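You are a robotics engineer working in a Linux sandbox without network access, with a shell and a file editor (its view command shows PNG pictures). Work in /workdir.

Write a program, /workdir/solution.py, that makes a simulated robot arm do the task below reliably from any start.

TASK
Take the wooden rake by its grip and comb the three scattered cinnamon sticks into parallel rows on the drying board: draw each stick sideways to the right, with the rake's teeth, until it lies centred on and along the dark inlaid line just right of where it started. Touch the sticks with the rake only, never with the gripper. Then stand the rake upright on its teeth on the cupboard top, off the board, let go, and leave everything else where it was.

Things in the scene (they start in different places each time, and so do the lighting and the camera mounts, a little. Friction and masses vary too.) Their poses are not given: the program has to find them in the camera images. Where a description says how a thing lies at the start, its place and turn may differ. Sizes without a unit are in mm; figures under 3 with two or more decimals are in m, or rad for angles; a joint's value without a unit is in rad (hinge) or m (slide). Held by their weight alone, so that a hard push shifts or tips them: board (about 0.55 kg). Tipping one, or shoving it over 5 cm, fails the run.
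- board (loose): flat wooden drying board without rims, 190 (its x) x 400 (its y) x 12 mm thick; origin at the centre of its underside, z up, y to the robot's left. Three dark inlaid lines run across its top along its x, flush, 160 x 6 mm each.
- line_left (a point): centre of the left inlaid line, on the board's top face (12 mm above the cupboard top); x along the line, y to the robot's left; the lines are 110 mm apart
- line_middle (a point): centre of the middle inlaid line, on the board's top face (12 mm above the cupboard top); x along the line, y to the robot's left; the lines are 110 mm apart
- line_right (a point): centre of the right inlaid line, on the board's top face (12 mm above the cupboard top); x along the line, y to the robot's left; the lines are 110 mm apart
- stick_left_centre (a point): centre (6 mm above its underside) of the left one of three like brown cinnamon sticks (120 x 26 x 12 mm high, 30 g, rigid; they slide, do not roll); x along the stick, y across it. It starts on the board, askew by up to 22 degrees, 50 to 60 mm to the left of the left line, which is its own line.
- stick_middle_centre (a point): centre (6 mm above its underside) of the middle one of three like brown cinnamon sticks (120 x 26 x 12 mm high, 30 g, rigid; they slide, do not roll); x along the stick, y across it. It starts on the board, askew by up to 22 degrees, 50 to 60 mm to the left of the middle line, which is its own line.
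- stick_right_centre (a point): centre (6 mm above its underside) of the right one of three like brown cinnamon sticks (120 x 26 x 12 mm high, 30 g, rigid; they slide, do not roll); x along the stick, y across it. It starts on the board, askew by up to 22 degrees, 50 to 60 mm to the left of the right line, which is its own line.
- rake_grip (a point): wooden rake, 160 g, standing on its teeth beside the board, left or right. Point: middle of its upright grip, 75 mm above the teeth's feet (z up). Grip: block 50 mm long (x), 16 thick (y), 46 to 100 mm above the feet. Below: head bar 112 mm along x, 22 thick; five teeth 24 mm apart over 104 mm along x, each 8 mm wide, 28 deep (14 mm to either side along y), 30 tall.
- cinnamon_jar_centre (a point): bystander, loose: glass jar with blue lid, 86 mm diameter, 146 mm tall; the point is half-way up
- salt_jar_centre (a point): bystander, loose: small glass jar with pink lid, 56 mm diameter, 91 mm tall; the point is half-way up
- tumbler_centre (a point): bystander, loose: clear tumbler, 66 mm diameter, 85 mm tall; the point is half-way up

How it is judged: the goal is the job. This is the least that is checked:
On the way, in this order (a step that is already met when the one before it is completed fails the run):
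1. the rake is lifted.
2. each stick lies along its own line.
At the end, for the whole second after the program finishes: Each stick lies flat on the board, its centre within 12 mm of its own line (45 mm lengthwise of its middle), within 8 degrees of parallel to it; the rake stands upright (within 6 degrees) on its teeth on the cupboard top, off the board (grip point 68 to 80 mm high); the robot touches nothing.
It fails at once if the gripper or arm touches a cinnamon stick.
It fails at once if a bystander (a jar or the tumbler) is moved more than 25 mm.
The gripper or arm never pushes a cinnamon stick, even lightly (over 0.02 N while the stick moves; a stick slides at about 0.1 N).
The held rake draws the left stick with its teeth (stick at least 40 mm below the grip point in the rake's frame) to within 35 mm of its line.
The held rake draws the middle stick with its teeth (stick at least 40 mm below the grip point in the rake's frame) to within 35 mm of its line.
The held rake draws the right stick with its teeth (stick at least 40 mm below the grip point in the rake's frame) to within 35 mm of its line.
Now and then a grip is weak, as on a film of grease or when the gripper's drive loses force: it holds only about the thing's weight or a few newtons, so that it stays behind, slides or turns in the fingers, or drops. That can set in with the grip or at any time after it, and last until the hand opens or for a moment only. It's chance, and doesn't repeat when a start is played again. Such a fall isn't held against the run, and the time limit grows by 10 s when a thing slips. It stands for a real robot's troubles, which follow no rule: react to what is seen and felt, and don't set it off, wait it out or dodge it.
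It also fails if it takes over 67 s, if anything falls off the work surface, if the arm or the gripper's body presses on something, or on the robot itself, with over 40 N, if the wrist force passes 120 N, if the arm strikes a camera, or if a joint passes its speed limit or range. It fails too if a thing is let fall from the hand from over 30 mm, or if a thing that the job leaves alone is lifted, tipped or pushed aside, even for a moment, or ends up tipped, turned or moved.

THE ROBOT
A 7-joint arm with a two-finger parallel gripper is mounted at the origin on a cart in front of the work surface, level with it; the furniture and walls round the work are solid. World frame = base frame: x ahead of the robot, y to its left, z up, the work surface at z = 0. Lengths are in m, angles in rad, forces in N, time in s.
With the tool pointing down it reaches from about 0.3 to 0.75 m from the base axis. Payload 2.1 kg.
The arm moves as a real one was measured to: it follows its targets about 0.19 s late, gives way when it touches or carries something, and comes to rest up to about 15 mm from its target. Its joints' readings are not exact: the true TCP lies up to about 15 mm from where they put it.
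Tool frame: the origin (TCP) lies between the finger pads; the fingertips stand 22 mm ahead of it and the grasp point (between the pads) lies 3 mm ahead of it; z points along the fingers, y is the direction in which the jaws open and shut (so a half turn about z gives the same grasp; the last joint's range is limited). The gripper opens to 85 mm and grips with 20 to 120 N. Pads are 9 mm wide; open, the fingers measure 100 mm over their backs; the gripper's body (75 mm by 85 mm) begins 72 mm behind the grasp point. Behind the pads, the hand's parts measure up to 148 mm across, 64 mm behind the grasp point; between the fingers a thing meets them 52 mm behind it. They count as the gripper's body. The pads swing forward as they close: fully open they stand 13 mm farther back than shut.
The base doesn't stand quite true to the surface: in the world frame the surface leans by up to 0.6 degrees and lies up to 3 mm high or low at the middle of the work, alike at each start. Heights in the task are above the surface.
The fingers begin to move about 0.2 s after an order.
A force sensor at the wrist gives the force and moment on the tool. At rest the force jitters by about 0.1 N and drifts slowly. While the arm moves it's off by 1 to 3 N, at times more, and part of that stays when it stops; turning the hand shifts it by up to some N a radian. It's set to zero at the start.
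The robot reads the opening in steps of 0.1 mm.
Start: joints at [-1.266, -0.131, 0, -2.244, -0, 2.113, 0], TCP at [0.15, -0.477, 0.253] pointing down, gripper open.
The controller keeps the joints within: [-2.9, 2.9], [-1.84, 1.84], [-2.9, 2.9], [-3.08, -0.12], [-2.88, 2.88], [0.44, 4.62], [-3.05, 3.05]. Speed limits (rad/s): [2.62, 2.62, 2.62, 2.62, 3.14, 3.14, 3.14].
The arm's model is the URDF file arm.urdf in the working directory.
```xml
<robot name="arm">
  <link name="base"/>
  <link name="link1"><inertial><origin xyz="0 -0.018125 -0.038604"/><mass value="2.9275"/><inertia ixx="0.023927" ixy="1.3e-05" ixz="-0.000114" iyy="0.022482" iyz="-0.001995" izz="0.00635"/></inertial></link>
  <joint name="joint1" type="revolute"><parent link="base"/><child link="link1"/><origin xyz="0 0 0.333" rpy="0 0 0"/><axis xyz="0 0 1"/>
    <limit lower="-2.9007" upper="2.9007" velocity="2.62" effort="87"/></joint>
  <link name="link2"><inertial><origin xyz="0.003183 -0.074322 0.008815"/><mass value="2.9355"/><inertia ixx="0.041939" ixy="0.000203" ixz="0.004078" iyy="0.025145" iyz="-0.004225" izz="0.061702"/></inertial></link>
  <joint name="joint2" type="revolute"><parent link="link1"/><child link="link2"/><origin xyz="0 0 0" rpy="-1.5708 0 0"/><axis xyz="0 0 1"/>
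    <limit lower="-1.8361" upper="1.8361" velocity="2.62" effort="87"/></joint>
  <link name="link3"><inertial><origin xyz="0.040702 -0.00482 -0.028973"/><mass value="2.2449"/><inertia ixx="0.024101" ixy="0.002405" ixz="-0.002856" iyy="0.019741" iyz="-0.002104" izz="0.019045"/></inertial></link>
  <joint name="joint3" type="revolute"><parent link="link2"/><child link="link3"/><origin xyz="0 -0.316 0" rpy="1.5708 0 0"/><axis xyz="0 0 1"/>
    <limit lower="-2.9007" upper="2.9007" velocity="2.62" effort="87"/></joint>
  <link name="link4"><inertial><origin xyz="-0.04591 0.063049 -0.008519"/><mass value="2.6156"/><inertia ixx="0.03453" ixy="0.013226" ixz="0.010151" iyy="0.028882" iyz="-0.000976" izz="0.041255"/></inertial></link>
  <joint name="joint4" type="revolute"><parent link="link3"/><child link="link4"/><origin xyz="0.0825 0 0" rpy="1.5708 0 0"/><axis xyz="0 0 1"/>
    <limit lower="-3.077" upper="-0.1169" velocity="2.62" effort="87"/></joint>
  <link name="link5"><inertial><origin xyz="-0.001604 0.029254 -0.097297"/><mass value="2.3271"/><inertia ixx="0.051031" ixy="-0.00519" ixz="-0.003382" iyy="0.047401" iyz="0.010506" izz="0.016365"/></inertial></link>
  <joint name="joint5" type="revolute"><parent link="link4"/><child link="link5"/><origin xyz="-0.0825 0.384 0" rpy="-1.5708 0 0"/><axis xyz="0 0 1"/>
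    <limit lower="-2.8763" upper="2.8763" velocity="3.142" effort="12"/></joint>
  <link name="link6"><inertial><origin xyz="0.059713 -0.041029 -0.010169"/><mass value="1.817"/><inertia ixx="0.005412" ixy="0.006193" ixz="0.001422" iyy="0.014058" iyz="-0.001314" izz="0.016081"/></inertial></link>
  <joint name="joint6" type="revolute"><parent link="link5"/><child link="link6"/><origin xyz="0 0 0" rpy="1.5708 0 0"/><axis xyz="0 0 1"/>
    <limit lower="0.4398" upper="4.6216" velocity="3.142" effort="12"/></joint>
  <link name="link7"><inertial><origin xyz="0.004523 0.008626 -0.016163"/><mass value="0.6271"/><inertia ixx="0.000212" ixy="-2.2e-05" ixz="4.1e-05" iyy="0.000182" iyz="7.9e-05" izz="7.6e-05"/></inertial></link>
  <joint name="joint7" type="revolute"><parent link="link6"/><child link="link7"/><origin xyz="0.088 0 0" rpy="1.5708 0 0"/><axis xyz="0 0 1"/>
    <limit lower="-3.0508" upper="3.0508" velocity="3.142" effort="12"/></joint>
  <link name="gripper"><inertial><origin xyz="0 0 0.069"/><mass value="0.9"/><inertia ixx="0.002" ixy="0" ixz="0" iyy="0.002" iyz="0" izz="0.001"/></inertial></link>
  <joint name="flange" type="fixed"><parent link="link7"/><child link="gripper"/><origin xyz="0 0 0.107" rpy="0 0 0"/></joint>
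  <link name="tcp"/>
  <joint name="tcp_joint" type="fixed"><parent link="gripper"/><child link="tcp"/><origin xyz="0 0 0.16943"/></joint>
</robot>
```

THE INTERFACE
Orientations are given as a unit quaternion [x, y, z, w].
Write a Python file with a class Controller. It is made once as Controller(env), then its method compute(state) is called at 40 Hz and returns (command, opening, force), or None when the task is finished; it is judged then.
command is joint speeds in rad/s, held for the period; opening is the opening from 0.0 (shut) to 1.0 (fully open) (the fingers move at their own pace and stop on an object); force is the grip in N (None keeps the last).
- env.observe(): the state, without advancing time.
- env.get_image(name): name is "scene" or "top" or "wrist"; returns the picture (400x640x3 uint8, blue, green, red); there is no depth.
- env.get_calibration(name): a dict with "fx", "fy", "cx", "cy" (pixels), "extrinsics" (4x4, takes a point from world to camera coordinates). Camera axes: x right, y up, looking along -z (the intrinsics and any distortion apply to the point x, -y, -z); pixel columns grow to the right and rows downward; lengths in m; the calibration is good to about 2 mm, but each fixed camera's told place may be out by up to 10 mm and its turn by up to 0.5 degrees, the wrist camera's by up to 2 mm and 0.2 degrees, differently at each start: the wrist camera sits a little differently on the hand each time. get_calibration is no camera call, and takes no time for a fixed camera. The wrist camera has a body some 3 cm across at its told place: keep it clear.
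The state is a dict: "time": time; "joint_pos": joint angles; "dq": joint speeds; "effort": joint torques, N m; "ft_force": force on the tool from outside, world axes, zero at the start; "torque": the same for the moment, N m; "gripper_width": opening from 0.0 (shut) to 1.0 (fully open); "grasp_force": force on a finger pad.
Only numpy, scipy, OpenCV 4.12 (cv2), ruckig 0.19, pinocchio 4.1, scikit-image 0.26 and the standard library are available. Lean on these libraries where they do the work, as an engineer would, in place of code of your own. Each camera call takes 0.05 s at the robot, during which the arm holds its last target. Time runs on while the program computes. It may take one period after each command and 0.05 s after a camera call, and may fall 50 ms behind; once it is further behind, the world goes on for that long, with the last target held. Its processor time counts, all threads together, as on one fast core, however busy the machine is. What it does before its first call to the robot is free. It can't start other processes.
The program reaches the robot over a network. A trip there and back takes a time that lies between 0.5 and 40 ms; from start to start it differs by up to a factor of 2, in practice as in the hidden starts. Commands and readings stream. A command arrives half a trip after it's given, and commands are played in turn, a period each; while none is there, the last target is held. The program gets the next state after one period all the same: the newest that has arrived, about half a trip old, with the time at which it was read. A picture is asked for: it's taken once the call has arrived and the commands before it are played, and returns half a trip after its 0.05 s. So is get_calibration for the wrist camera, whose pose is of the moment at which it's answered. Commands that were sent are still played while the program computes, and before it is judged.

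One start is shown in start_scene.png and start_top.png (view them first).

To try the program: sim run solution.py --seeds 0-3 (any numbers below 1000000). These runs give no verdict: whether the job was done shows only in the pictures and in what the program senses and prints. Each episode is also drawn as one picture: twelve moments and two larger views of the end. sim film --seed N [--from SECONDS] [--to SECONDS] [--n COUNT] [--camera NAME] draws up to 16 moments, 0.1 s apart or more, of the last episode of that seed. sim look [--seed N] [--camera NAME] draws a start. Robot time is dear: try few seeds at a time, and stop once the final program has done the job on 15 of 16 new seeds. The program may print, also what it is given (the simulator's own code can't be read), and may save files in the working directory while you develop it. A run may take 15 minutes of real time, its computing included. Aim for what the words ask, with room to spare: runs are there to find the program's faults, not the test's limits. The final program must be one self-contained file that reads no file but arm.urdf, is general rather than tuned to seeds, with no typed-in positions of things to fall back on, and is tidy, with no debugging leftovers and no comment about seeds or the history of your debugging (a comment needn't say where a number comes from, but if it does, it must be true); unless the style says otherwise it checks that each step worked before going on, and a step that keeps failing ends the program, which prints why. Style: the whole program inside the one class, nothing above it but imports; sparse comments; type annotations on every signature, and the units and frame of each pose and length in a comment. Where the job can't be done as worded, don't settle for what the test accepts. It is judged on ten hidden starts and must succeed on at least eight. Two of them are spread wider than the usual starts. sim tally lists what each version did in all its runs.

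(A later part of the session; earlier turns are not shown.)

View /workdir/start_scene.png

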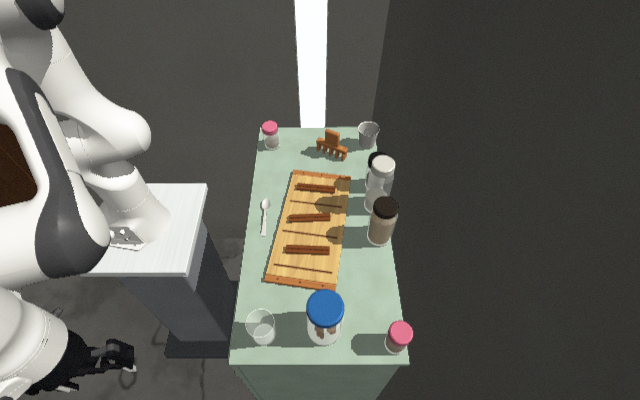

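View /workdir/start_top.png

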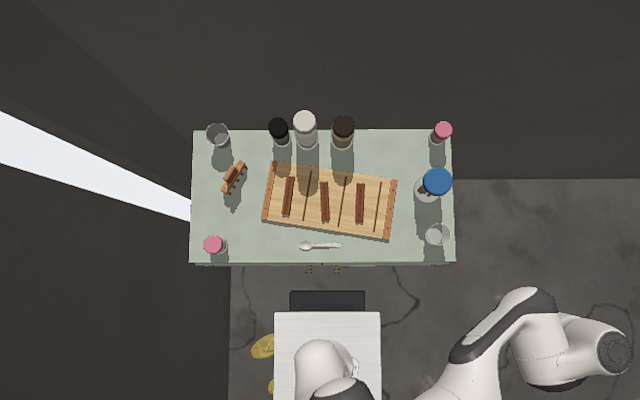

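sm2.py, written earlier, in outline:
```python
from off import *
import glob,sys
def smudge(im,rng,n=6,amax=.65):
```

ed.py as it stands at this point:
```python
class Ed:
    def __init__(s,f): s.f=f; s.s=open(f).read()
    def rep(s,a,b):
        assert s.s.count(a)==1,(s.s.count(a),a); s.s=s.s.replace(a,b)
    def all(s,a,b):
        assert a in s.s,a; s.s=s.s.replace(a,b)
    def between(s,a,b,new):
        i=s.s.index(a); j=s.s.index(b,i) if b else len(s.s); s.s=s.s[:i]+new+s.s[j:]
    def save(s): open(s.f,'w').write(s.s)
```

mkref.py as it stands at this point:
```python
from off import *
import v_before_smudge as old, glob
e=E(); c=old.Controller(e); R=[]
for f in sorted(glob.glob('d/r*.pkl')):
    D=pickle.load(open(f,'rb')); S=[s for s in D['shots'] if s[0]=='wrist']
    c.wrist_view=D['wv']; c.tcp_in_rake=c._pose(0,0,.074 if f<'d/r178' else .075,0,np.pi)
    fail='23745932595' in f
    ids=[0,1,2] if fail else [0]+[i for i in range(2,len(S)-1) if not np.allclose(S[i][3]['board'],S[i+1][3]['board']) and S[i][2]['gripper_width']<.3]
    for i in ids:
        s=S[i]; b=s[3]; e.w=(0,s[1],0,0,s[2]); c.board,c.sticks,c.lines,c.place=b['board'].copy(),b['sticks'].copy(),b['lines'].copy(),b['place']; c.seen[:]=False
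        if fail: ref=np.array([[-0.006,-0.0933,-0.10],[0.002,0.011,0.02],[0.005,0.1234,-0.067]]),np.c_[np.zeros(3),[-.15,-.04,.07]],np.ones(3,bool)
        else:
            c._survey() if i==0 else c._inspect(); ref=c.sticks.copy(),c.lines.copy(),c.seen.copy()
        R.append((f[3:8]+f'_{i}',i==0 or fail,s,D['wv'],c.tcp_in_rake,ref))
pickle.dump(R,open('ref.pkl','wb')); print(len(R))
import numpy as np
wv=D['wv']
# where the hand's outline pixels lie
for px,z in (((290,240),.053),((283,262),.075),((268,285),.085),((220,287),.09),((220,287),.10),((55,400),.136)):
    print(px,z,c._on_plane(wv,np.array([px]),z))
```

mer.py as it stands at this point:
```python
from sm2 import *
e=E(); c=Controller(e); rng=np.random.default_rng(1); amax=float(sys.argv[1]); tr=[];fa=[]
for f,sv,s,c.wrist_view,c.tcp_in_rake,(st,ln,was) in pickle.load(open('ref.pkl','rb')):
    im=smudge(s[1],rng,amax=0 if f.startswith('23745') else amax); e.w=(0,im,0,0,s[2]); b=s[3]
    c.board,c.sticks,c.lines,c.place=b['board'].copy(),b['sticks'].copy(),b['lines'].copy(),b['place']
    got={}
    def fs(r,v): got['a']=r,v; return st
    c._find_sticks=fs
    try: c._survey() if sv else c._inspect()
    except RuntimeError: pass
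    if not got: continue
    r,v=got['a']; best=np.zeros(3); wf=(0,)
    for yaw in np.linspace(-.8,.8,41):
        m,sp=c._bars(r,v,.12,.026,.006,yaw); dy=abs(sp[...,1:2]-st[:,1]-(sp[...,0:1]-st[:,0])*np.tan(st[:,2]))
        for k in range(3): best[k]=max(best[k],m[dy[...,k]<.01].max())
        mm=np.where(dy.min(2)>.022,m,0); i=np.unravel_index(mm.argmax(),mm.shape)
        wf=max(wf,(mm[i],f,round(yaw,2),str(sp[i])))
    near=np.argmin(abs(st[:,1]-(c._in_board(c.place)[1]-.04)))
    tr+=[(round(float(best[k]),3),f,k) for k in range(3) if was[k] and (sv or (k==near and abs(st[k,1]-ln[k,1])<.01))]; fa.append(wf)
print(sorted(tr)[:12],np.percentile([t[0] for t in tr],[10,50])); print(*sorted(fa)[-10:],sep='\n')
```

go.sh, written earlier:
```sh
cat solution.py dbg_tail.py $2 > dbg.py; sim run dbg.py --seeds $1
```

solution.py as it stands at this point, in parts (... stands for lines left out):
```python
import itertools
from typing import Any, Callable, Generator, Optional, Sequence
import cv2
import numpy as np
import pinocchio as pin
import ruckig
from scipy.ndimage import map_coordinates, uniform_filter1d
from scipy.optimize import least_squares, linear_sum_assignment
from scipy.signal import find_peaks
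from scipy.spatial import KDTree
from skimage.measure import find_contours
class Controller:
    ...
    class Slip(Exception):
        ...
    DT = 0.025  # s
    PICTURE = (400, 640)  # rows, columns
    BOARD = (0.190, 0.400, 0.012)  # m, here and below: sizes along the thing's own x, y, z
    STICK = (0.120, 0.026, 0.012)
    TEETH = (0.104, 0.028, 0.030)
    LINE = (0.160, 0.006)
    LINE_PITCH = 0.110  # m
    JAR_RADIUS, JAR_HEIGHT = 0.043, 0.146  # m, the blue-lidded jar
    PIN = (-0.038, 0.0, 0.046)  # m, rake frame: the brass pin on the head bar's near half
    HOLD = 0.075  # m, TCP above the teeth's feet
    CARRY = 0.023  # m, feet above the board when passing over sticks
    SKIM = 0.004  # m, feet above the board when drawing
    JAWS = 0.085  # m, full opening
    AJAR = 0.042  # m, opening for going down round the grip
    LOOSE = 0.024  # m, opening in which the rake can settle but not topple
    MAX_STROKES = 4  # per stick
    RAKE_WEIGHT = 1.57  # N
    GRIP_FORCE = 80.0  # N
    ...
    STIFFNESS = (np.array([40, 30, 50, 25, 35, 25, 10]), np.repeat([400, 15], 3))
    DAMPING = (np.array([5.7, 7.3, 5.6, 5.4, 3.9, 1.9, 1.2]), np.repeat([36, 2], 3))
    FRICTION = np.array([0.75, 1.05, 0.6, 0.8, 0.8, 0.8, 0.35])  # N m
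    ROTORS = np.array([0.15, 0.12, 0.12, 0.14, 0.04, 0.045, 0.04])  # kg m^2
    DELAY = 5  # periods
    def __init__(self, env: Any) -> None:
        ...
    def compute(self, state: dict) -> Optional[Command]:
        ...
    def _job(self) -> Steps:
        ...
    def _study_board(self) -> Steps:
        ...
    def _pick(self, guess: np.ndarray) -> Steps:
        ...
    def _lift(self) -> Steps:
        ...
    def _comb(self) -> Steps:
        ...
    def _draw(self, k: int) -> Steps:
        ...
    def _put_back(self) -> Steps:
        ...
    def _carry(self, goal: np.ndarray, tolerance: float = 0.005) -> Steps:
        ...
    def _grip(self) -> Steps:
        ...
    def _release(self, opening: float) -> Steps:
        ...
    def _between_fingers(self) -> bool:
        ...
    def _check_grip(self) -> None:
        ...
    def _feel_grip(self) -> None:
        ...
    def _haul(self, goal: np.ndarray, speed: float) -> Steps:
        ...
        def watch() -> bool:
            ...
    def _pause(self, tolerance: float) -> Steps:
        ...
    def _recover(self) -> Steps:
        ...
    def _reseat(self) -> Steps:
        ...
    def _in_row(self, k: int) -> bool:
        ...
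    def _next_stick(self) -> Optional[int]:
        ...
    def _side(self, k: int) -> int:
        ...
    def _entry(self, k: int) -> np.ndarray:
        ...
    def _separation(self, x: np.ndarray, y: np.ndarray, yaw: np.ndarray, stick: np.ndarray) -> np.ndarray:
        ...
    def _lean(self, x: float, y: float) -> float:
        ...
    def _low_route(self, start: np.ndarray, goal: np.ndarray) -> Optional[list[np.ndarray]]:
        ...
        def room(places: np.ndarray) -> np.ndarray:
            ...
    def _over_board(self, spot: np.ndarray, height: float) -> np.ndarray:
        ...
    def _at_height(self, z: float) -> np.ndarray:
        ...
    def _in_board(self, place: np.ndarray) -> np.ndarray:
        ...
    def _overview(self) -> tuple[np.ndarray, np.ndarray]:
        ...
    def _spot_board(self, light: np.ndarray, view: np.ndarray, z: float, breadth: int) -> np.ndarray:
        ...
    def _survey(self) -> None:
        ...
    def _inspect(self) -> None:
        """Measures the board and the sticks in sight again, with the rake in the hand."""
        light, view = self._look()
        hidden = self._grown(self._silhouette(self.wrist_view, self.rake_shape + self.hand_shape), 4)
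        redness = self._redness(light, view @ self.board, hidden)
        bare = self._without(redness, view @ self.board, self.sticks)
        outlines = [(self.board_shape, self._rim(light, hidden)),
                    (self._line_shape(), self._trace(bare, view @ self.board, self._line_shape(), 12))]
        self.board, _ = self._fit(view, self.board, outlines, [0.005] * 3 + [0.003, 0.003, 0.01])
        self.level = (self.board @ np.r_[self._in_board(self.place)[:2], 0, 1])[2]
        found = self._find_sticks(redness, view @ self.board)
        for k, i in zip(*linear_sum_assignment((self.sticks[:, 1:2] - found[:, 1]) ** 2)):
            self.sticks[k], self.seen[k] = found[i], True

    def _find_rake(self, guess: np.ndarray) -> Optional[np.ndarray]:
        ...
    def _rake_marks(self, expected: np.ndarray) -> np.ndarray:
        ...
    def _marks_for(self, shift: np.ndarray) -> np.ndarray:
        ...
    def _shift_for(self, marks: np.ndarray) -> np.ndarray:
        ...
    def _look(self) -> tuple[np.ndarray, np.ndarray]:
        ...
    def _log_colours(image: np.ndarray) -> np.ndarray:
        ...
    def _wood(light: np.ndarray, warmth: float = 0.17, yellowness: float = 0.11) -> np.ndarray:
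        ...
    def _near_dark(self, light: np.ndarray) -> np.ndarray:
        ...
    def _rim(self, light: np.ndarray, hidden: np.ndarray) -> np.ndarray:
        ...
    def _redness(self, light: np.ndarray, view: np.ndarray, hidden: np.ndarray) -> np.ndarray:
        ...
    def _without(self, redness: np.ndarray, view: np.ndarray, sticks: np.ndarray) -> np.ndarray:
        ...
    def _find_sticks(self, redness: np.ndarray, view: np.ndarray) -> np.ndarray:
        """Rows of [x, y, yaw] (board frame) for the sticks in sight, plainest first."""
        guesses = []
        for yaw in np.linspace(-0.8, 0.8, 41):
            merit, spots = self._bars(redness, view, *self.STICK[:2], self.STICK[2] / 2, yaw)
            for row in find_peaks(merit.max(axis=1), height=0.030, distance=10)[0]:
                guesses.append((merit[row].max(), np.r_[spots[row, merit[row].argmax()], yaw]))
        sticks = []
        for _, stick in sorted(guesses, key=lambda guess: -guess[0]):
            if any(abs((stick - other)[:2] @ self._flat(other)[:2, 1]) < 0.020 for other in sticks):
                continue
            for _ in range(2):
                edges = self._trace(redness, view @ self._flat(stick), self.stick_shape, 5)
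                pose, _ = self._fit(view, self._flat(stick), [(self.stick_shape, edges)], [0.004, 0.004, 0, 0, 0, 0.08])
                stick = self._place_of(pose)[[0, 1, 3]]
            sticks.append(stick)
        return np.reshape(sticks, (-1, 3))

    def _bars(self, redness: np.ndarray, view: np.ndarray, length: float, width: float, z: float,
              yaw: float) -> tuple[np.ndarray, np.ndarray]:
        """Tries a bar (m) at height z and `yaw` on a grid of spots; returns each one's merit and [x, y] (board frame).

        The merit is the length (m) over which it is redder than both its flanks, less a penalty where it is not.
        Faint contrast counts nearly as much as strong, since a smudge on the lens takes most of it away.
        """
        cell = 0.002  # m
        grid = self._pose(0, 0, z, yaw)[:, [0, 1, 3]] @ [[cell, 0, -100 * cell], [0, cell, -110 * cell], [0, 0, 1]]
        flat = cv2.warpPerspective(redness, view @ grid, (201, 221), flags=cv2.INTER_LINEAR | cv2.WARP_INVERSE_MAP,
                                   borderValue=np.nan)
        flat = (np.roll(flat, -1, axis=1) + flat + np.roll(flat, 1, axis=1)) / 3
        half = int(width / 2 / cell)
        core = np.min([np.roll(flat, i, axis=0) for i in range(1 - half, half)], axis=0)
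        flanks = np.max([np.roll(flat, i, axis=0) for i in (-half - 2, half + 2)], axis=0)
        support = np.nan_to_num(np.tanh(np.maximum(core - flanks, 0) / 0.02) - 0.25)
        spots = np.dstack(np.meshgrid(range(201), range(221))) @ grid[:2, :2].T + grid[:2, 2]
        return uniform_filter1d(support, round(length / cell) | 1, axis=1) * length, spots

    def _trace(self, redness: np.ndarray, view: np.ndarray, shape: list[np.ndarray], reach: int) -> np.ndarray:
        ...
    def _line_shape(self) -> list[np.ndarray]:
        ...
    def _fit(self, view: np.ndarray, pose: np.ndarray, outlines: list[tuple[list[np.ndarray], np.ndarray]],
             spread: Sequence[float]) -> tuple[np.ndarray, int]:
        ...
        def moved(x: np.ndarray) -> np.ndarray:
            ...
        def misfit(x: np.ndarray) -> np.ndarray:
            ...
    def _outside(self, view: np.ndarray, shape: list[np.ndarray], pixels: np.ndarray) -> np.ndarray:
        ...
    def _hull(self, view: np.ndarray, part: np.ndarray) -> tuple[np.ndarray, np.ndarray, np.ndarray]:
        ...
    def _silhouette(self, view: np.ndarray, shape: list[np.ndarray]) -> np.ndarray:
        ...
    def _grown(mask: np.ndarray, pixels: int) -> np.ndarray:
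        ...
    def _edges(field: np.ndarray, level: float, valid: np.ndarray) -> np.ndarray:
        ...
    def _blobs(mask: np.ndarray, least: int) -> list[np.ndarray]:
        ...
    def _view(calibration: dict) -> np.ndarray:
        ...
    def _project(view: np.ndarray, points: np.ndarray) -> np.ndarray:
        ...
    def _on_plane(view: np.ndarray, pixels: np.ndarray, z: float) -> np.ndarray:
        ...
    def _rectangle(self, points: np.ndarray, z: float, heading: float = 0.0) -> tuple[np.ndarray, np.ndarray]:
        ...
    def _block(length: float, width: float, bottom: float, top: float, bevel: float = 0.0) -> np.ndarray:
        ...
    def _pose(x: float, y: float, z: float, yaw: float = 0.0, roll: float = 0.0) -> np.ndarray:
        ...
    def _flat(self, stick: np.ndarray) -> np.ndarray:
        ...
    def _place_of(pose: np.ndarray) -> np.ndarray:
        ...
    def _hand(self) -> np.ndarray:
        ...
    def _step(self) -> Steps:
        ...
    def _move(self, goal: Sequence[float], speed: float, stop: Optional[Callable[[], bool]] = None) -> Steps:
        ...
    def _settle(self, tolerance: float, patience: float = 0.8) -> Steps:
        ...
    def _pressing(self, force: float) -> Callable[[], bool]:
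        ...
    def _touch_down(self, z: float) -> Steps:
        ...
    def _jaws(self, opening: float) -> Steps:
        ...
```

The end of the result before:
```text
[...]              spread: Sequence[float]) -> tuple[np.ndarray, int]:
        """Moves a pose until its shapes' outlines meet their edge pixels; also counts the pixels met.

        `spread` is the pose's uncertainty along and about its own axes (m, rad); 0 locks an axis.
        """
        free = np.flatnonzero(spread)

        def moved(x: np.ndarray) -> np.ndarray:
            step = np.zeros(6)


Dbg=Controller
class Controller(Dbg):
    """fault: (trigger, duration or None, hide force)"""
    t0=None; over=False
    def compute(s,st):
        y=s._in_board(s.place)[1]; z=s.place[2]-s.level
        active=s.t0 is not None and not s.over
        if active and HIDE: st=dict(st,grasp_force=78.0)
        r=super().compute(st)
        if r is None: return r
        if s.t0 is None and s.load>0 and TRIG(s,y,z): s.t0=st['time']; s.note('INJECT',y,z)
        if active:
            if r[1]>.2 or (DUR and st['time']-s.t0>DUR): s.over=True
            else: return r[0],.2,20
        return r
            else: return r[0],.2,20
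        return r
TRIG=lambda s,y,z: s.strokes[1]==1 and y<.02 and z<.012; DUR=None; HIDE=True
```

```bash
cd /workdir && sh go.sh 2001 t.py | cut -c1-170; (cat inj.py; echo 'TRIG=lambda s,y,z: s.strokes[1]==1 and s.seen[1] and y>.08 and z>.018; DUR=None; HIDE=True') > t.py; sh go.sh 2002 t.py | cut -c1-170
```

```text
seed 2001: ran (50.63 s, 1.23 s of it while the program computed)
  peaks (forces smoothed over 0.04 s; joint_speed as a share of its limit): {'wrist_N': 3.66, 'joint_speed': 0.42}
  printed:
    0.0 top [ 0.5092 -0.0267  0.012   0.1867  0.    ] [0.4992 0.3617 0.     0.1406 0.    ] [-0.0436 -0.2756]
    2.1 survey [ 0.5188 -0.0513  0.0158  0.1794  0.    ] [-0.0102  0.0229  0.9997] [ 0.0003 -0.0405] [-12.  -95.5 -11.4  -8.   15.9  -2.1  -2.6 123.8  12.2]
    6.8 rows [313.5    179.7143 324.5   ] [317.1976 180.7998 327.0999]
    6.8 grip True [-0.3 -0.  -1.5] 78
    8.4 ROUTE [0.5121 0.3463 0.0403 0.1353 0.    ] [array([0.5438, 0.217 , 0.0403, 0.1353, 0.    ]), array([ 0.5165, -0.1061,  0.0403,  0.0472,  0.    ])] 0.0400055479999
    14.9 insp [ 0.5161 -0.0443  0.1861] 0.0175 [1 1 1] [ 17.2  50.6 -11.   -8.9  55.8  -2.2  -2.3  53.5  12.2] None 0.32
    17.1 touch True -1.0 xy [-0.  -0.2] roll 0.0
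    20.0 insp [ 0.5159 -0.0446  0.1861] 0.0177 [1 1 1] [-16.6  -0.9  -0.4  -9.4  55.9  -2.2  -2.8  53.2  12.3] None 0.48
    22.2 insp [ 0.5177 -0.0423  0.1872] 0.0165 [1 1 1] [-16.4  -1.4  -0.4  -9.4  55.9  -2.2  -2.2  53.6  12.3] None 0.27
    24.5 touch True 1.0 xy [-0.  -0.6] roll 0.0
    25.7 INJECT 0.01904010751015904 0.0055236987830943225
    27.6 rows [310.6154 173.6154 298.5   ] [313.5    179.7143 324.5   ]
    The rake slipped (it moved in the fingers); gripping it anew.
    29.1 rows [311.8182 180.1818 319.5   ] [313.4455 180.7979 327.0985]
    30.1 rows [312.     183.8333 332.5   ] [313.4455 180.7979 327.0985]
    30.6 rows [312.5    182.7143 330.5   ] [313.4455 180.7979 327.0985]
    30.6 grip True [ 0.8 -0.   1.4] 78
    32.1 insp [ 0.5169 -0.0425  0.1867] 0.0169 [1 0 1] [-16.5  -1.3  -0.4  -0.    0.    0.   -2.4  53.4  12.2] None 0.26
    33.3 insp [ 0.5175 -0.042   0.187 ] 0.0166 [1 1 1] [-16.7  -1.4  -0.3  -2.    1.   -1.7  -2.4  53.4  12.2] None 0.38
    35.6 insp [ 0.5191 -0.0397  0.1868] 0.0158 [1 1 1] [-16.7  -1.4  -0.3  -2.5   1.3  -1.7  -2.6  53.7  12.4] None 0.28
    37.4 touch True 0.9 xy [ 0.4 -0.6] roll 0.0
    38.3 rows [314.3846 182.6154 330.5   ] [312.5522 180.7975 327.0982]
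    38.8 rows [313.2857 182.5    330.5   ] [312.5522 180.7975 327.0982]
    38.8 grip True [ 0.6 -0.   1.6] 79
    41.5 insp [ 0.5187 -0.0411  0.1871] 0.0164 [1 1 1] [-16.7  -1.4  -0.3  -2.4   1.2  -1.7  -2.   -0.1  -0.2] None 0.26
    41.5 ROUTE [0.4985 0.071  0.0377 0.1868 0.    ] [array([0.5187, 0.3463, 0.0377, 0.1868, 0.    ]), array([0.5121, 0.3463, 0.0377, 0.1353, 0.    ])] 0.01999966899999972
    46.9 touch True -0.3 xy [0.8 0.1] roll 0.0
    Done: the sticks lie on their lines and the rake stands.
    rows n 61 max [ 2.8846  6.0989 26.    ]
    d/r25654815210.pkl
seed 2001 drawn, picture: /workdir/pics/film_39_2001.png
1 run
seed 2002: ran (49.02 s, 1.04 s of it while the program computed)
  peaks (forces smoothed over 0.04 s; joint_speed as a share of its limit): {'wrist_N': 4.26, 'joint_speed': 0.52}
  printed:
    0.0 top [ 0.5035  0.0009  0.012  -0.1359  0.    ] [ 0.4511 -0.3319  0.     -0.226   0.    ] [-0.0625  0.3409]
    2.1 survey [ 0.5088 -0.0239  0.0162 -0.1447  0.    ] [-0.0119  0.0195  0.9997] [ 0.0005 -0.0401] [-12.  -96.1 -17.2  12.   13.9 -20.3   5.9 122.4 -14.3]
    6.7 rows [314.5 185.  334.5] [317.2088 180.8091 327.1135]
    6.7 grip True [1.8 0.  3. ] 78
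    8.4 ROUTE [ 0.449  -0.356   0.0362 -0.2185  0.    ] [array([ 0.4838, -0.2341,  0.0362, -0.2185,  0.    ]), array([ 0.4897, -0.0717,  0.0362, -0.3114,  0.    ])] 0.020
    13.3 insp [ 0.5067 -0.016  -0.1367] 0.0169 [1 1 1] [-12.5  54.  -17.2  11.   53.8 -20.3   5.   51.8 -14.4] None 0.28
    15.2 touch True -0.0 xy [ 0.7 -0.8] roll 0.0
    18.2 insp [ 0.5061 -0.0173 -0.1374] 0.017 [1 1 1] [ -3.6  -0.    0.   11.   53.8 -20.3   5.7  51.3 -14.4] None 0.29
    20.8 insp [ 0.5081 -0.015  -0.1372] 0.0172 [1 1 1] [ -3.5  -0.3   0.1  11.   53.8 -20.3   4.8  51.9 -14.3] None 0.29
    22.4 touch True 0.4 xy [ 0.3 -0.7] roll 0.0
    25.4 insp [ 0.5075 -0.0157 -0.1369] 0.0169 [1 1 1] [ -3.5  -0.4   0.1   9.8  -0.3   0.1   5.2  51.9 -14.5] None 0.3
    26.4 INJECT 0.0807856441440924 0.020508087568505088
    26.8 rows [312.1818 174.8182 310.5   ] [314.5 185.  334.5]
    The rake slipped (it moved in the fingers); gripping it anew.
    29.1 rows [310.7143 182.5    329.5   ] [314.5843 180.8077 327.1125]
    29.6 grip True [0.2 0.  1.5] 78
    31.5 insp [ 0.5093 -0.014  -0.139 ] 0.0185 [1 1 1] [ -3.5  -0.4   0.1   9.3  -0.1   0.   12.9  49.8 -14.5] None 0.26
    33.7 touch True -2.5 xy [-0.2 -0.6] roll 0.0
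    35.1 grip True [-0.1 -0.   1.8] 78
    38.0 insp [ 0.5089 -0.0147 -0.1377] 0.0177 [1 1 1] [-3.5 -0.4  0.1  9.5 -0.2  0.1  0.4 -0.6 -0.3] None 0.26
    38.0 ROUTE [ 0.5284  0.0973  0.0389 -0.139   0.    ] [array([ 0.5089, -0.1617,  0.0389, -0.139 ,  0.    ]), array([ 0.449 , -0.356 ,  0.0389, -0.2185,  0.    ])] 0.01
    45.3 touch True -1.4 xy [0.9 0.1] roll 0.0
    Done: the sticks lie on their lines and the rake stands.
    rows n 56 max [ 3.7857 10.1818 24.    ]
    d/r25783244822.pkl
seed 2002 drawn, picture: /workdir/pics/film_40_2002.png
1 run
```

```bash
cd /workdir && cat > v5.py <<'E'
from sm2 import *
e=E(); c=Controller(e); D=pickle.load(open('d/r25654815210.pkl','rb')); S=[s for s in D['shots'] if s[0]=='wrist']; c.wrist_view=D['wv']
i=[i for i in range(2,len(S)-1) if not np.allclose(S[i][3]['board'],S[i+1][3]['board'])][0]; s=S[i]; b=s[3]
c.board,c.sticks,c.lines,c.place=b['board'].copy(),b['sticks'].copy(),b['lines'].copy(),b['place']; e.w=(0,s[1],0,0,s[2]); c._inspect(); print(c.sticks,b['sticks'])
l,v=c._look(); v=v@c.board; hid=c._grown(c._silhouette(c.wrist_view,c.rake_shape+c.hand_shape),4); r=c._redness(l,v,hid)
o=cv2.cvtColor(np.clip(np.nan_to_num(r-.1)*700,0,255).astype(np.uint8),8)
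for k in c.sticks: cv2.drawContours(o,cv2.findContours(c._silhouette(v@c._flat(k),c.stick_shape),0,1)[0],-1,(0,0,255))
cv2.imwrite('v.png',np.hstack([s[1],o]))
E
python v5.py
```

View /workdir/v.png

```text
[[ 0.0175 -0.0999 -0.1924]
 [-0.0086  0.0153 -0.0383]
 [-0.002   0.123   0.2129]] [[-0.012  -0.0955 -0.1988]
 [-0.008   0.0159 -0.0363]
 [-0.0026  0.1238  0.2133]]
```

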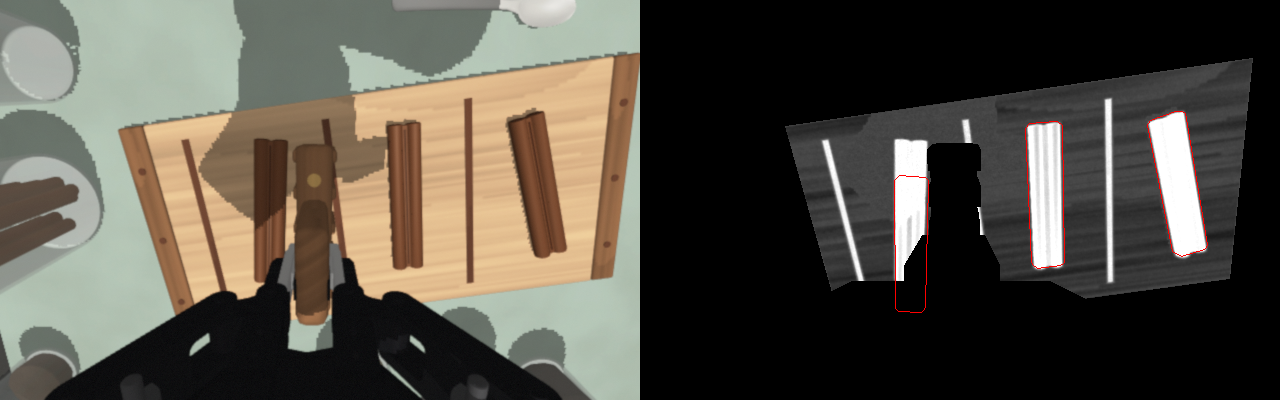

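```bash
cd /workdir && export OMP_NUM_THREADS=1 OPENBLAS_NUM_THREADS=1 && python - <<'E'
from ed import Ed
e=Ed('solution.py')
e.between("        flanks = np.max([np.roll(flat, i","        spots = np.dstack",'''        right, left = np.roll(flat, half + 2, axis=0), np.roll(flat, -half - 2, axis=0)
        support = np.nan_to_num(np.tanh(np.maximum(core - np.fmax(right, left), 0) / 0.02) - 0.25)
        support[np.isnan(right + left)] *= 0.15  # one flank alone could be a shadow's edge
''')
e.save()
E
python v5.py; python mkref.py >/dev/null 2>&1; python sm2.py 0 0; python sm2.py .7 2; python mer.py .7 | cut -c1-300 | tail -5;  awk 'length>120{print FILENAME": "FNR}' solution.py
```

```text
[[ 0.0175 -0.0999 -0.1924]
 [-0.0086  0.0153 -0.0383]
 [-0.002   0.123   0.2129]] [[-0.012  -0.0955 -0.1988]
 [-0.008   0.0159 -0.0363]
 [-0.0026  0.1238  0.2133]]
17848_36 [0 1 1] [0 1 0] 2 [ 0.   0.   0.   0.2  0.1 -0.2 -0.9 -0.4 -0.2] [0. 0.]
23016_41 [1 1 1] [1 0 1] 1 [ 0.1 -0.1 -0.   1.6 -2.   0.2  0.1 -0.1 -0. ] [0. 0.]
181 bad 2 median [0.0, 0.02, -0.01] p95 [0.9 0.4 0.2] t 0.23455776737569067 0.28431280600000264
17848_36 [0 1 1] [0 1 0] 2 [ 0.   0.   0.   0.2  0.2 -0.2 -0.9 -0.4 -0.2] [0. 0.]
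23016_41 [1 1 1] [1 0 1] 1 [ 0.1 -0.  -0.   1.6 -2.   0.2  0.  -0.1  0. ] [0. 0.]
181 bad 2 median [0.05, 0.03, -0.01] p95 [1.  0.5 0.2] t 0.23464174529834234 0.29674197299999605
(np.float32(0.017672244), '21523_22', np.float64(0.76), '[0.1036 0.1813]')
(np.float32(0.018698495), '22662_29', np.float64(-0.64), '[ 0.1103 -0.1868]')
(np.float32(0.019518994), '17848_12', np.float64(0.8), '[0.0949 0.1867]')
(np.float32(0.02071138), '21523_28', np.float64(0.8), '[0.1006 0.1811]')
(np.float32(0.02204401), '21523_17', np.float64(0.8), '[0.0992 0.1825]')
```

```bash
cd /workdir && cat >> v5.py <<'E'
np.set_printoptions(precision=3)
for yaw in np.linspace(-.28,-.12,5):
    m,sp=c._bars(r,v,.12,.026,.006,yaw); mm=np.where(abs(sp[...,1]+.097)<.02,m,0); i=np.unravel_index(mm.argmax(),mm.shape); print(yaw,mm[i],sp[i],m[i[0],i[1]-24:i[1]+12:3])
E
python v5.py; python mkref.py 2>&1 | tail -9 | head -4
```

```text
[[ 0.0175 -0.0999 -0.1924]
 [-0.0086  0.0153 -0.0383]
 [-0.002   0.123   0.2129]] [[-0.012  -0.0955 -0.1988]
 [-0.008   0.0159 -0.0363]
 [-0.0026  0.1238  0.2133]]
-0.28 0.0191803 [-0.009 -0.097] [0.015 0.015 0.015 0.015 0.015 0.016 0.017 0.019 0.019 0.019 0.019 0.019]
-0.24000000000000002 0.019057507 [-0.014 -0.098] [0.016 0.015 0.016 0.016 0.016 0.016 0.016 0.018 0.019 0.018 0.017 0.017]
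-0.2 0.031942006 [-0.014 -0.097] [0.025 0.028 0.028 0.028 0.028 0.028 0.029 0.03  0.032 0.028 0.028 0.027]
-0.16 0.033148564 [ 0.018 -0.102] [0.028 0.029 0.03  0.032 0.033 0.033 0.032 0.032 0.033 0.03  0.026 0.021]
-0.12 0.023082618 [ 0.032 -0.103] [0.011 0.013 0.014 0.016 0.017 0.019 0.02  0.022 0.023 0.019 0.015 0.011]
Traceback (most recent call last):
  File "/workdir/mkref.py", line 13, in <module>
    c._survey() if i==0 else c._inspect(); ref=c.sticks.copy(),c.lines.copy(),c.seen.copy()
    ~~~~~~~~~^^
```

```bash
cd /workdir && export OMP_NUM_THREADS=1 OPENBLAS_NUM_THREADS=1 && python - <<'E'
from ed import Ed
e=Ed('solution.py')
e.rep("height=0.030","height=0.036")
e.rep('''            self.sticks[k], self.seen[k] = found[i], True
''','''            change = found[i] - self.sticks[k]
            moved = abs(change[:2] @ self._flat(found[i])[:2, 1]) > 0.002 or abs(change[2]) > 0.03
            if moved or not self.seen[k]:  # otherwise keep it: the ends of a half-hidden stick are easily misjudged
                self.sticks[k], self.seen[k] = found[i], True
''')
e.save()
E
python v5.py | head -3; python sm2.py .7 3; awk 'length>120{print FILENAME": "FNR}' solution.py; unset OMP_NUM_THREADS OPENBLAS_NUM_THREADS; sim run solution.py --seeds 3000-3007
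```

```text
[[-0.012  -0.0955 -0.1988]
 [-0.0086  0.0153 -0.0383]
 [-0.002   0.123   0.2129]] [[-0.012  -0.0955 -0.1988]
17848_36 [0 1 1] [0 1 0] 2 [ 0.   0.   0.   0.2  0.2 -0.2 -0.9 -0.4 -0.2] [0. 0.]
23016_41 [1 1 1] [1 0 1] 1 [ 0.2 -0.  -0.   1.6 -2.   0.2  0.2 -0.1 -0.1] [0. 0.]
181 bad 2 median [0.03, 0.03, -0.0] p95 [0.9 0.4 0.2] t 0.24519111859116044 0.36539420999999805
seed 3000: ran (47.31 s, 1.09 s of it while the program computed)
  peaks (forces smoothed over 0.04 s; joint_speed as a share of its limit): {'wrist_N': 2.86, 'joint_speed': 0.52}
  printed:
    Done: the sticks lie on their lines and the rake stands.
seed 3001: ran (41.11 s, 1.07 s of it while the program computed)
  peaks (forces smoothed over 0.04 s; joint_speed as a share of its limit): {'wrist_N': 5.27, 'joint_speed': 0.52}
  printed:
    Done: the sticks lie on their lines and the rake stands.
seed 3002: ran (42.42 s, 1.1 s of it while the program computed)
  peaks (forces smoothed over 0.04 s; joint_speed as a share of its limit): {'wrist_N': 4.43, 'joint_speed': 0.52}
  printed:
    Done: the sticks lie on their lines and the rake stands.
seed 3003: ran (43.02 s, 1.07 s of it while the program computed)
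  peaks (forces smoothed over 0.04 s; joint_speed as a share of its limit): {'wrist_N': 4.39, 'joint_speed': 0.46}
  printed:
    Done: the sticks lie on their lines and the rake stands.
seed 3004: ran (39.88 s, 0.88 s of it while the program computed)
  peaks (forces smoothed over 0.04 s; joint_speed as a share of its limit): {'wrist_N': 4.05, 'joint_speed': 0.49}
  printed:
    Done: the sticks lie on their lines and the rake stands.
seed 3005: ran (39.8 s, 0.94 s of it while the program computed)
  peaks (forces smoothed over 0.04 s; joint_speed as a share of its limit): {'wrist_N': 3.8, 'joint_speed': 0.43}
  printed:
    Done: the sticks lie on their lines and the rake stands.
seed 3006: ran (42.28 s, 1.02 s of it while the program computed)
  peaks (forces smoothed over 0.04 s; joint_speed as a share of its limit): {'wrist_N': 3.75, 'joint_speed': 0.52}
  printed:
    Done: the sticks lie on their lines and the rake stands.
seed 3007: ran (42.8 s, 1.05 s of it while the program computed)
  peaks (forces smoothed over 0.04 s; joint_speed as a share of its limit): {'wrist_N': 4.29, 'joint_speed': 0.52}
  printed:
    Done: the sticks lie on their lines and the rake stands.
seed 3000 drawn, picture: /workdir/pics/film_48_3000.png
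seed 3001 drawn, picture: /workdir/pics/film_48_3001.png
seed 3002 drawn, picture: /workdir/pics/film_48_3002.png
seed 3003 drawn, picture: /workdir/pics/film_48_3003.png
seed 3004 drawn, picture: /workdir/pics/film_48_3004.png
seed 3005 drawn, picture: /workdir/pics/film_48_3005.png
seed 3006 drawn, picture: /workdir/pics/film_48_3006.png
seed 3007 drawn, picture: /workdir/pics/film_48_3007.png
8 run
```

```bash
cd /workdir && sim run solution.py --seeds 3008-3015 | grep -v drawn; sim tally | tail -15
```

View /workdir/pics/film_48_3000.png

```text
seed 3008: ran (40.9 s, 0.91 s of it while the program computed)
  peaks (forces smoothed over 0.04 s; joint_speed as a share of its limit): {'wrist_N': 3.0, 'joint_speed': 0.48}
  printed:
    Done: the sticks lie on their lines and the rake stands.
seed 3009: ran (42.03 s, 0.85 s of it while the program computed)
  peaks (forces smoothed over 0.04 s; joint_speed as a share of its limit): {'wrist_N': 4.25, 'joint_speed': 0.52}
  printed:
    Done: the sticks lie on their lines and the rake stands.
seed 3010: ran (42.21 s, 0.88 s of it while the program computed)
  peaks (forces smoothed over 0.04 s; joint_speed as a share of its limit): {'wrist_N': 3.8, 'joint_speed': 0.52}
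  printed:
    Done: the sticks lie on their lines and the rake stands.
seed 3011: ran (42.26 s, 0.88 s of it while the program computed)
  peaks (forces smoothed over 0.04 s; joint_speed as a share of its limit): {'wrist_N': 4.49, 'joint_speed': 0.52}
  printed:
    Done: the sticks lie on their lines and the rake stands.
seed 3012: ran (39.83 s, 0.92 s of it while the program computed)
  peaks (forces smoothed over 0.04 s; joint_speed as a share of its limit): {'wrist_N': 3.97, 'joint_speed': 0.51}
  printed:
    Done: the sticks lie on their lines and the rake stands.
seed 3013: ran (41.31 s, 0.84 s of it while the program computed)
  peaks (forces smoothed over 0.04 s; joint_speed as a share of its limit): {'wrist_N': 4.75, 'joint_speed': 0.51}
  printed:
    Done: the sticks lie on their lines and the rake stands.
seed 3014: ran (39.79 s, 0.87 s of it while the program computed)
  peaks (forces smoothed over 0.04 s; joint_speed as a share of its limit): {'wrist_N': 4.52, 'joint_speed': 0.45}
  printed:
    Done: the sticks lie on their lines and the rake stands.
seed 3015: ran (42.25 s, 0.86 s of it while the program computed)
  peaks (forces smoothed over 0.04 s; joint_speed as a share of its limit): {'wrist_N': 3.77, 'joint_speed': 0.52}
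  printed:
    Done: the sticks lie on their lines and the rake stands.
8 run
versions 1-10: 13 runs
version 11, dbg.py: 1 runs, on seeds 41; peak wrist force 11 N, highest fall 8 mm, largest shift of a thing to be left alone 0 mm
version 12, dbg.py: 1 runs, on seeds 41; peak wrist force 4 N, highest fall 8 mm, largest shift of a thing to be left alone 0 mm
version 13, dbg.py: 1 runs, on seeds 40; peak wrist force 4 N, highest fall 3 mm, largest shift of a thing to be left alone 0 mm
version 14, dbg.py: 8 runs, on seeds 100-107; peak wrist force 5 N, highest fall 0 mm, largest shift of a thing to be left alone 0 mm
version 15, dbg.py: 3 runs, on seeds 16,27,44; peak wrist force 4 N, highest fall 0 mm, largest shift of a thing to be left alone 0 mm
version 16, dbg.py: 1 runs, on seeds 30; peak wrist force 4 N, highest fall 0 mm, largest shift of a thing to be left alone 0 mm
version 17, solution.py: 8 runs, on seeds 2000-2007; peak wrist force 5 N, highest fall 0 mm, largest shift of a thing to be left alone 0 mm
version 18, dbg.py: 1 runs, on seeds 2000; peak wrist force 2 N, highest fall 0 mm, largest shift of a thing to be left alone 0 mm
version 19, dbg.py: 1 runs, on seeds 2000; peak wrist force 4 N, highest fall 0 mm, largest shift of a thing to be left alone 0 mm
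version 20, dbg.py: 1 runs, on seeds 2001; peak wrist force 4 N, highest fall 1 mm, largest shift of a thing to be left alone 0 mm
version 21, dbg.py: 1 runs, on seeds 2002; peak wrist force 4 N, highest fall 1 mm, largest shift of a thing to be left alone 0 mm
version 22, solution.py as it stands: 16 runs, on seeds 3000-3015; peak wrist force 5 N, highest fall 0 mm, largest shift of a thing to be left alone 0 mm
```

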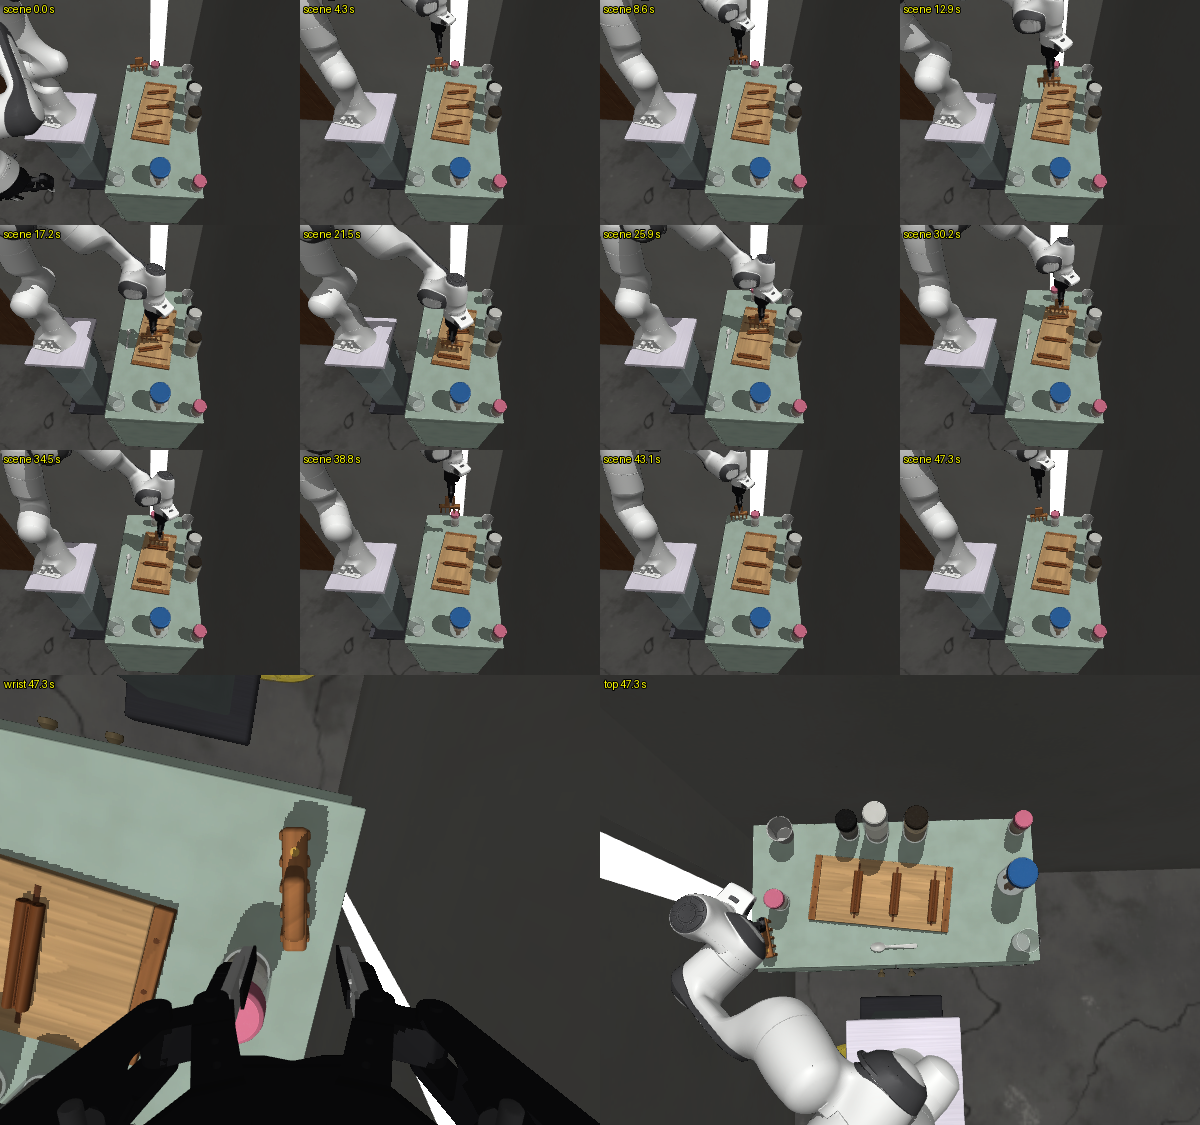

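```bash
cd /workdir && python - <<'E'
import cv2,glob,numpy as np,ast
T=[]
for s in range(3000,3016):
    im=cv2.imread(sorted(glob.glob(f'pics/film_*_{s}.png'))[-1])
    t=np.hstack([cv2.resize(im[675:,150:450],(160,240)),im[770:1010,720:1080]]); cv2.putText(t,str(s),(3,15),0,.5,(0,255,255)); T.append(t)
cv2.imwrite('v.png',np.vstack([np.hstack(T[i:i+4]) for i in range(0,16,4)]))
src=open('solution.py').read(); t=ast.parse(src)
print([type(n).__name__ for n in t.body])
for n in ast.walk(t):
    if isinstance(n,ast.FunctionDef):
        if n.returns is None or any(a.annotation is None for a in n.args.args if a.arg!='self'): print('unannotated',n.name)
        if src.count(n.name)<2: print('unused',n.name)
for n in t.body[:-1]:
    for a in n.names:
        if src.count(a.asname or a.name)<2: print('unused import',a.name)
E
grep -niE 'seed|debug|todo' solution.py; wc -l solution.py; sim tally | tail -1
```

View /workdir/v.png

```text
['Import', 'ImportFrom', 'Import', 'Import', 'Import', 'Import', 'ImportFrom', 'ImportFrom', 'ImportFrom', 'ImportFrom', 'ImportFrom', 'ClassDef']
unused __init__
877 solution.py
version 22, solution.py as it stands: 16 runs, on seeds 3000-3015; peak wrist force 5 N, highest fall 0 mm, largest shift of a thing to be left alone 0 mm
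```

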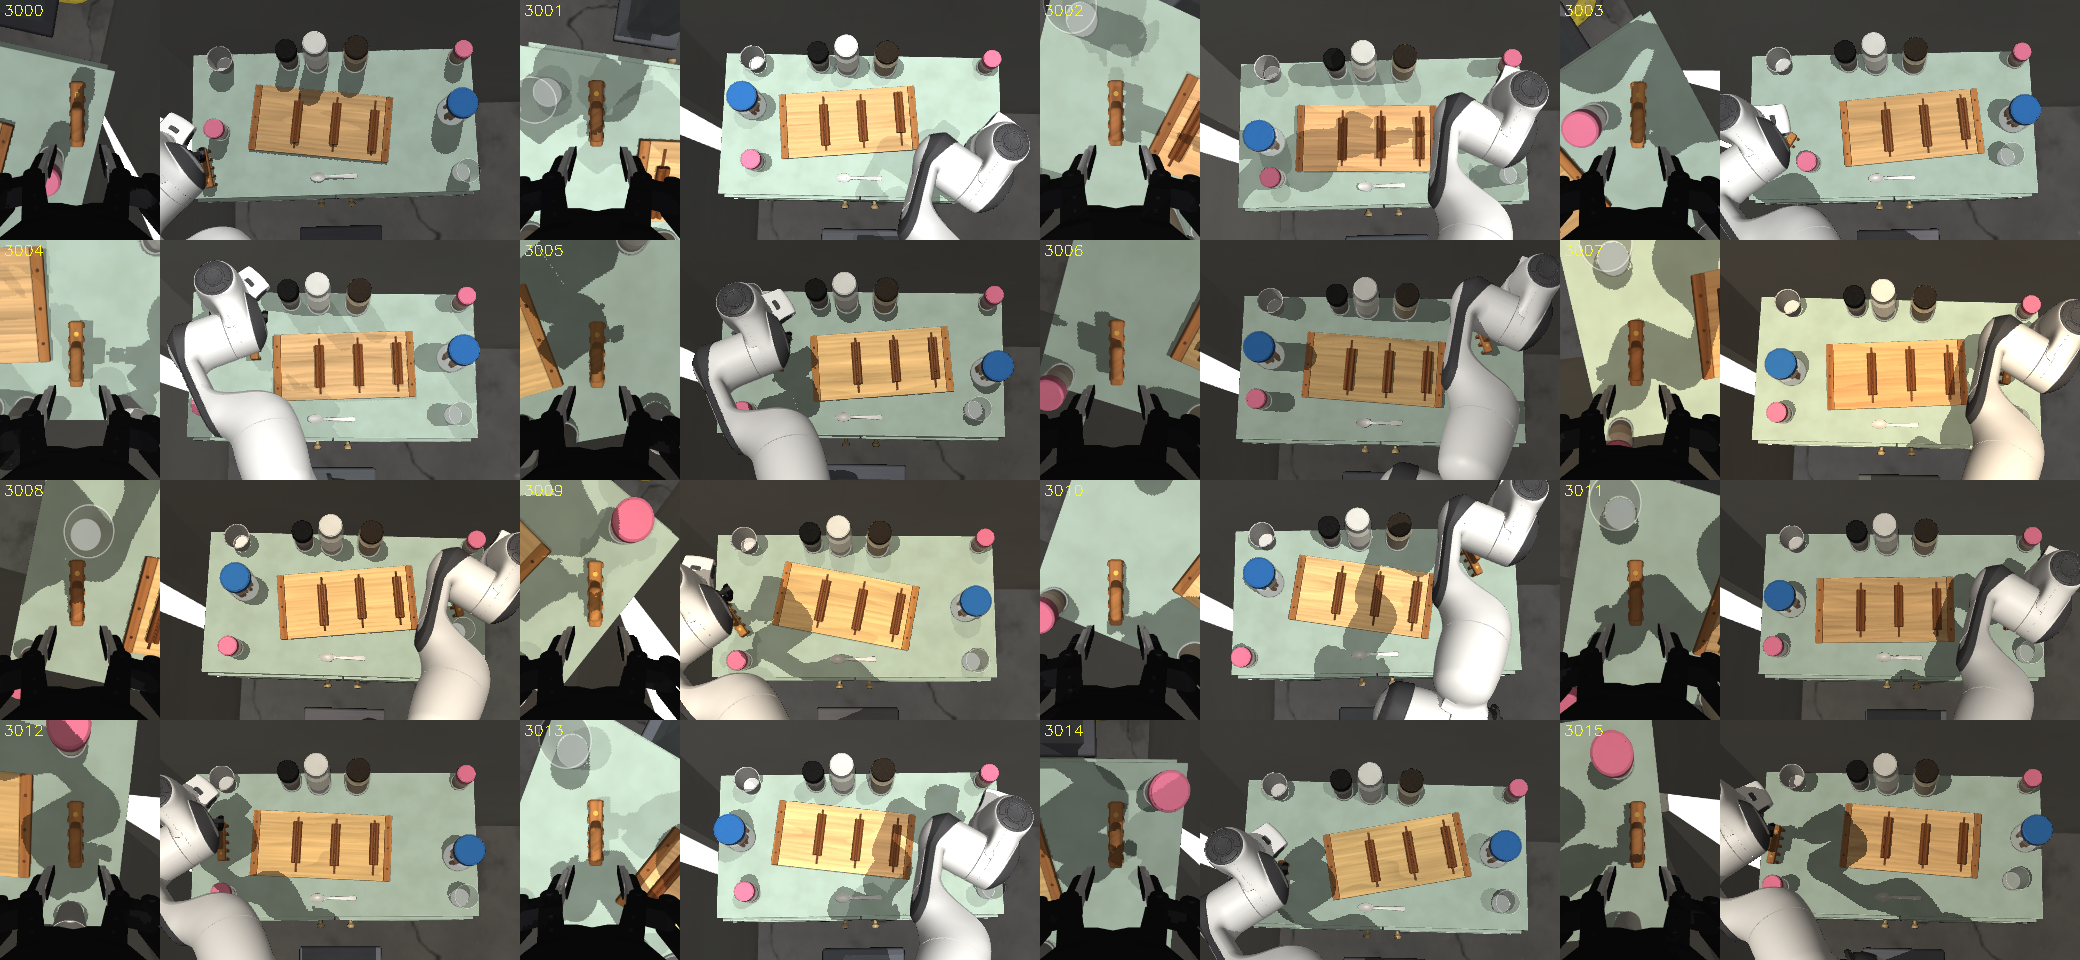

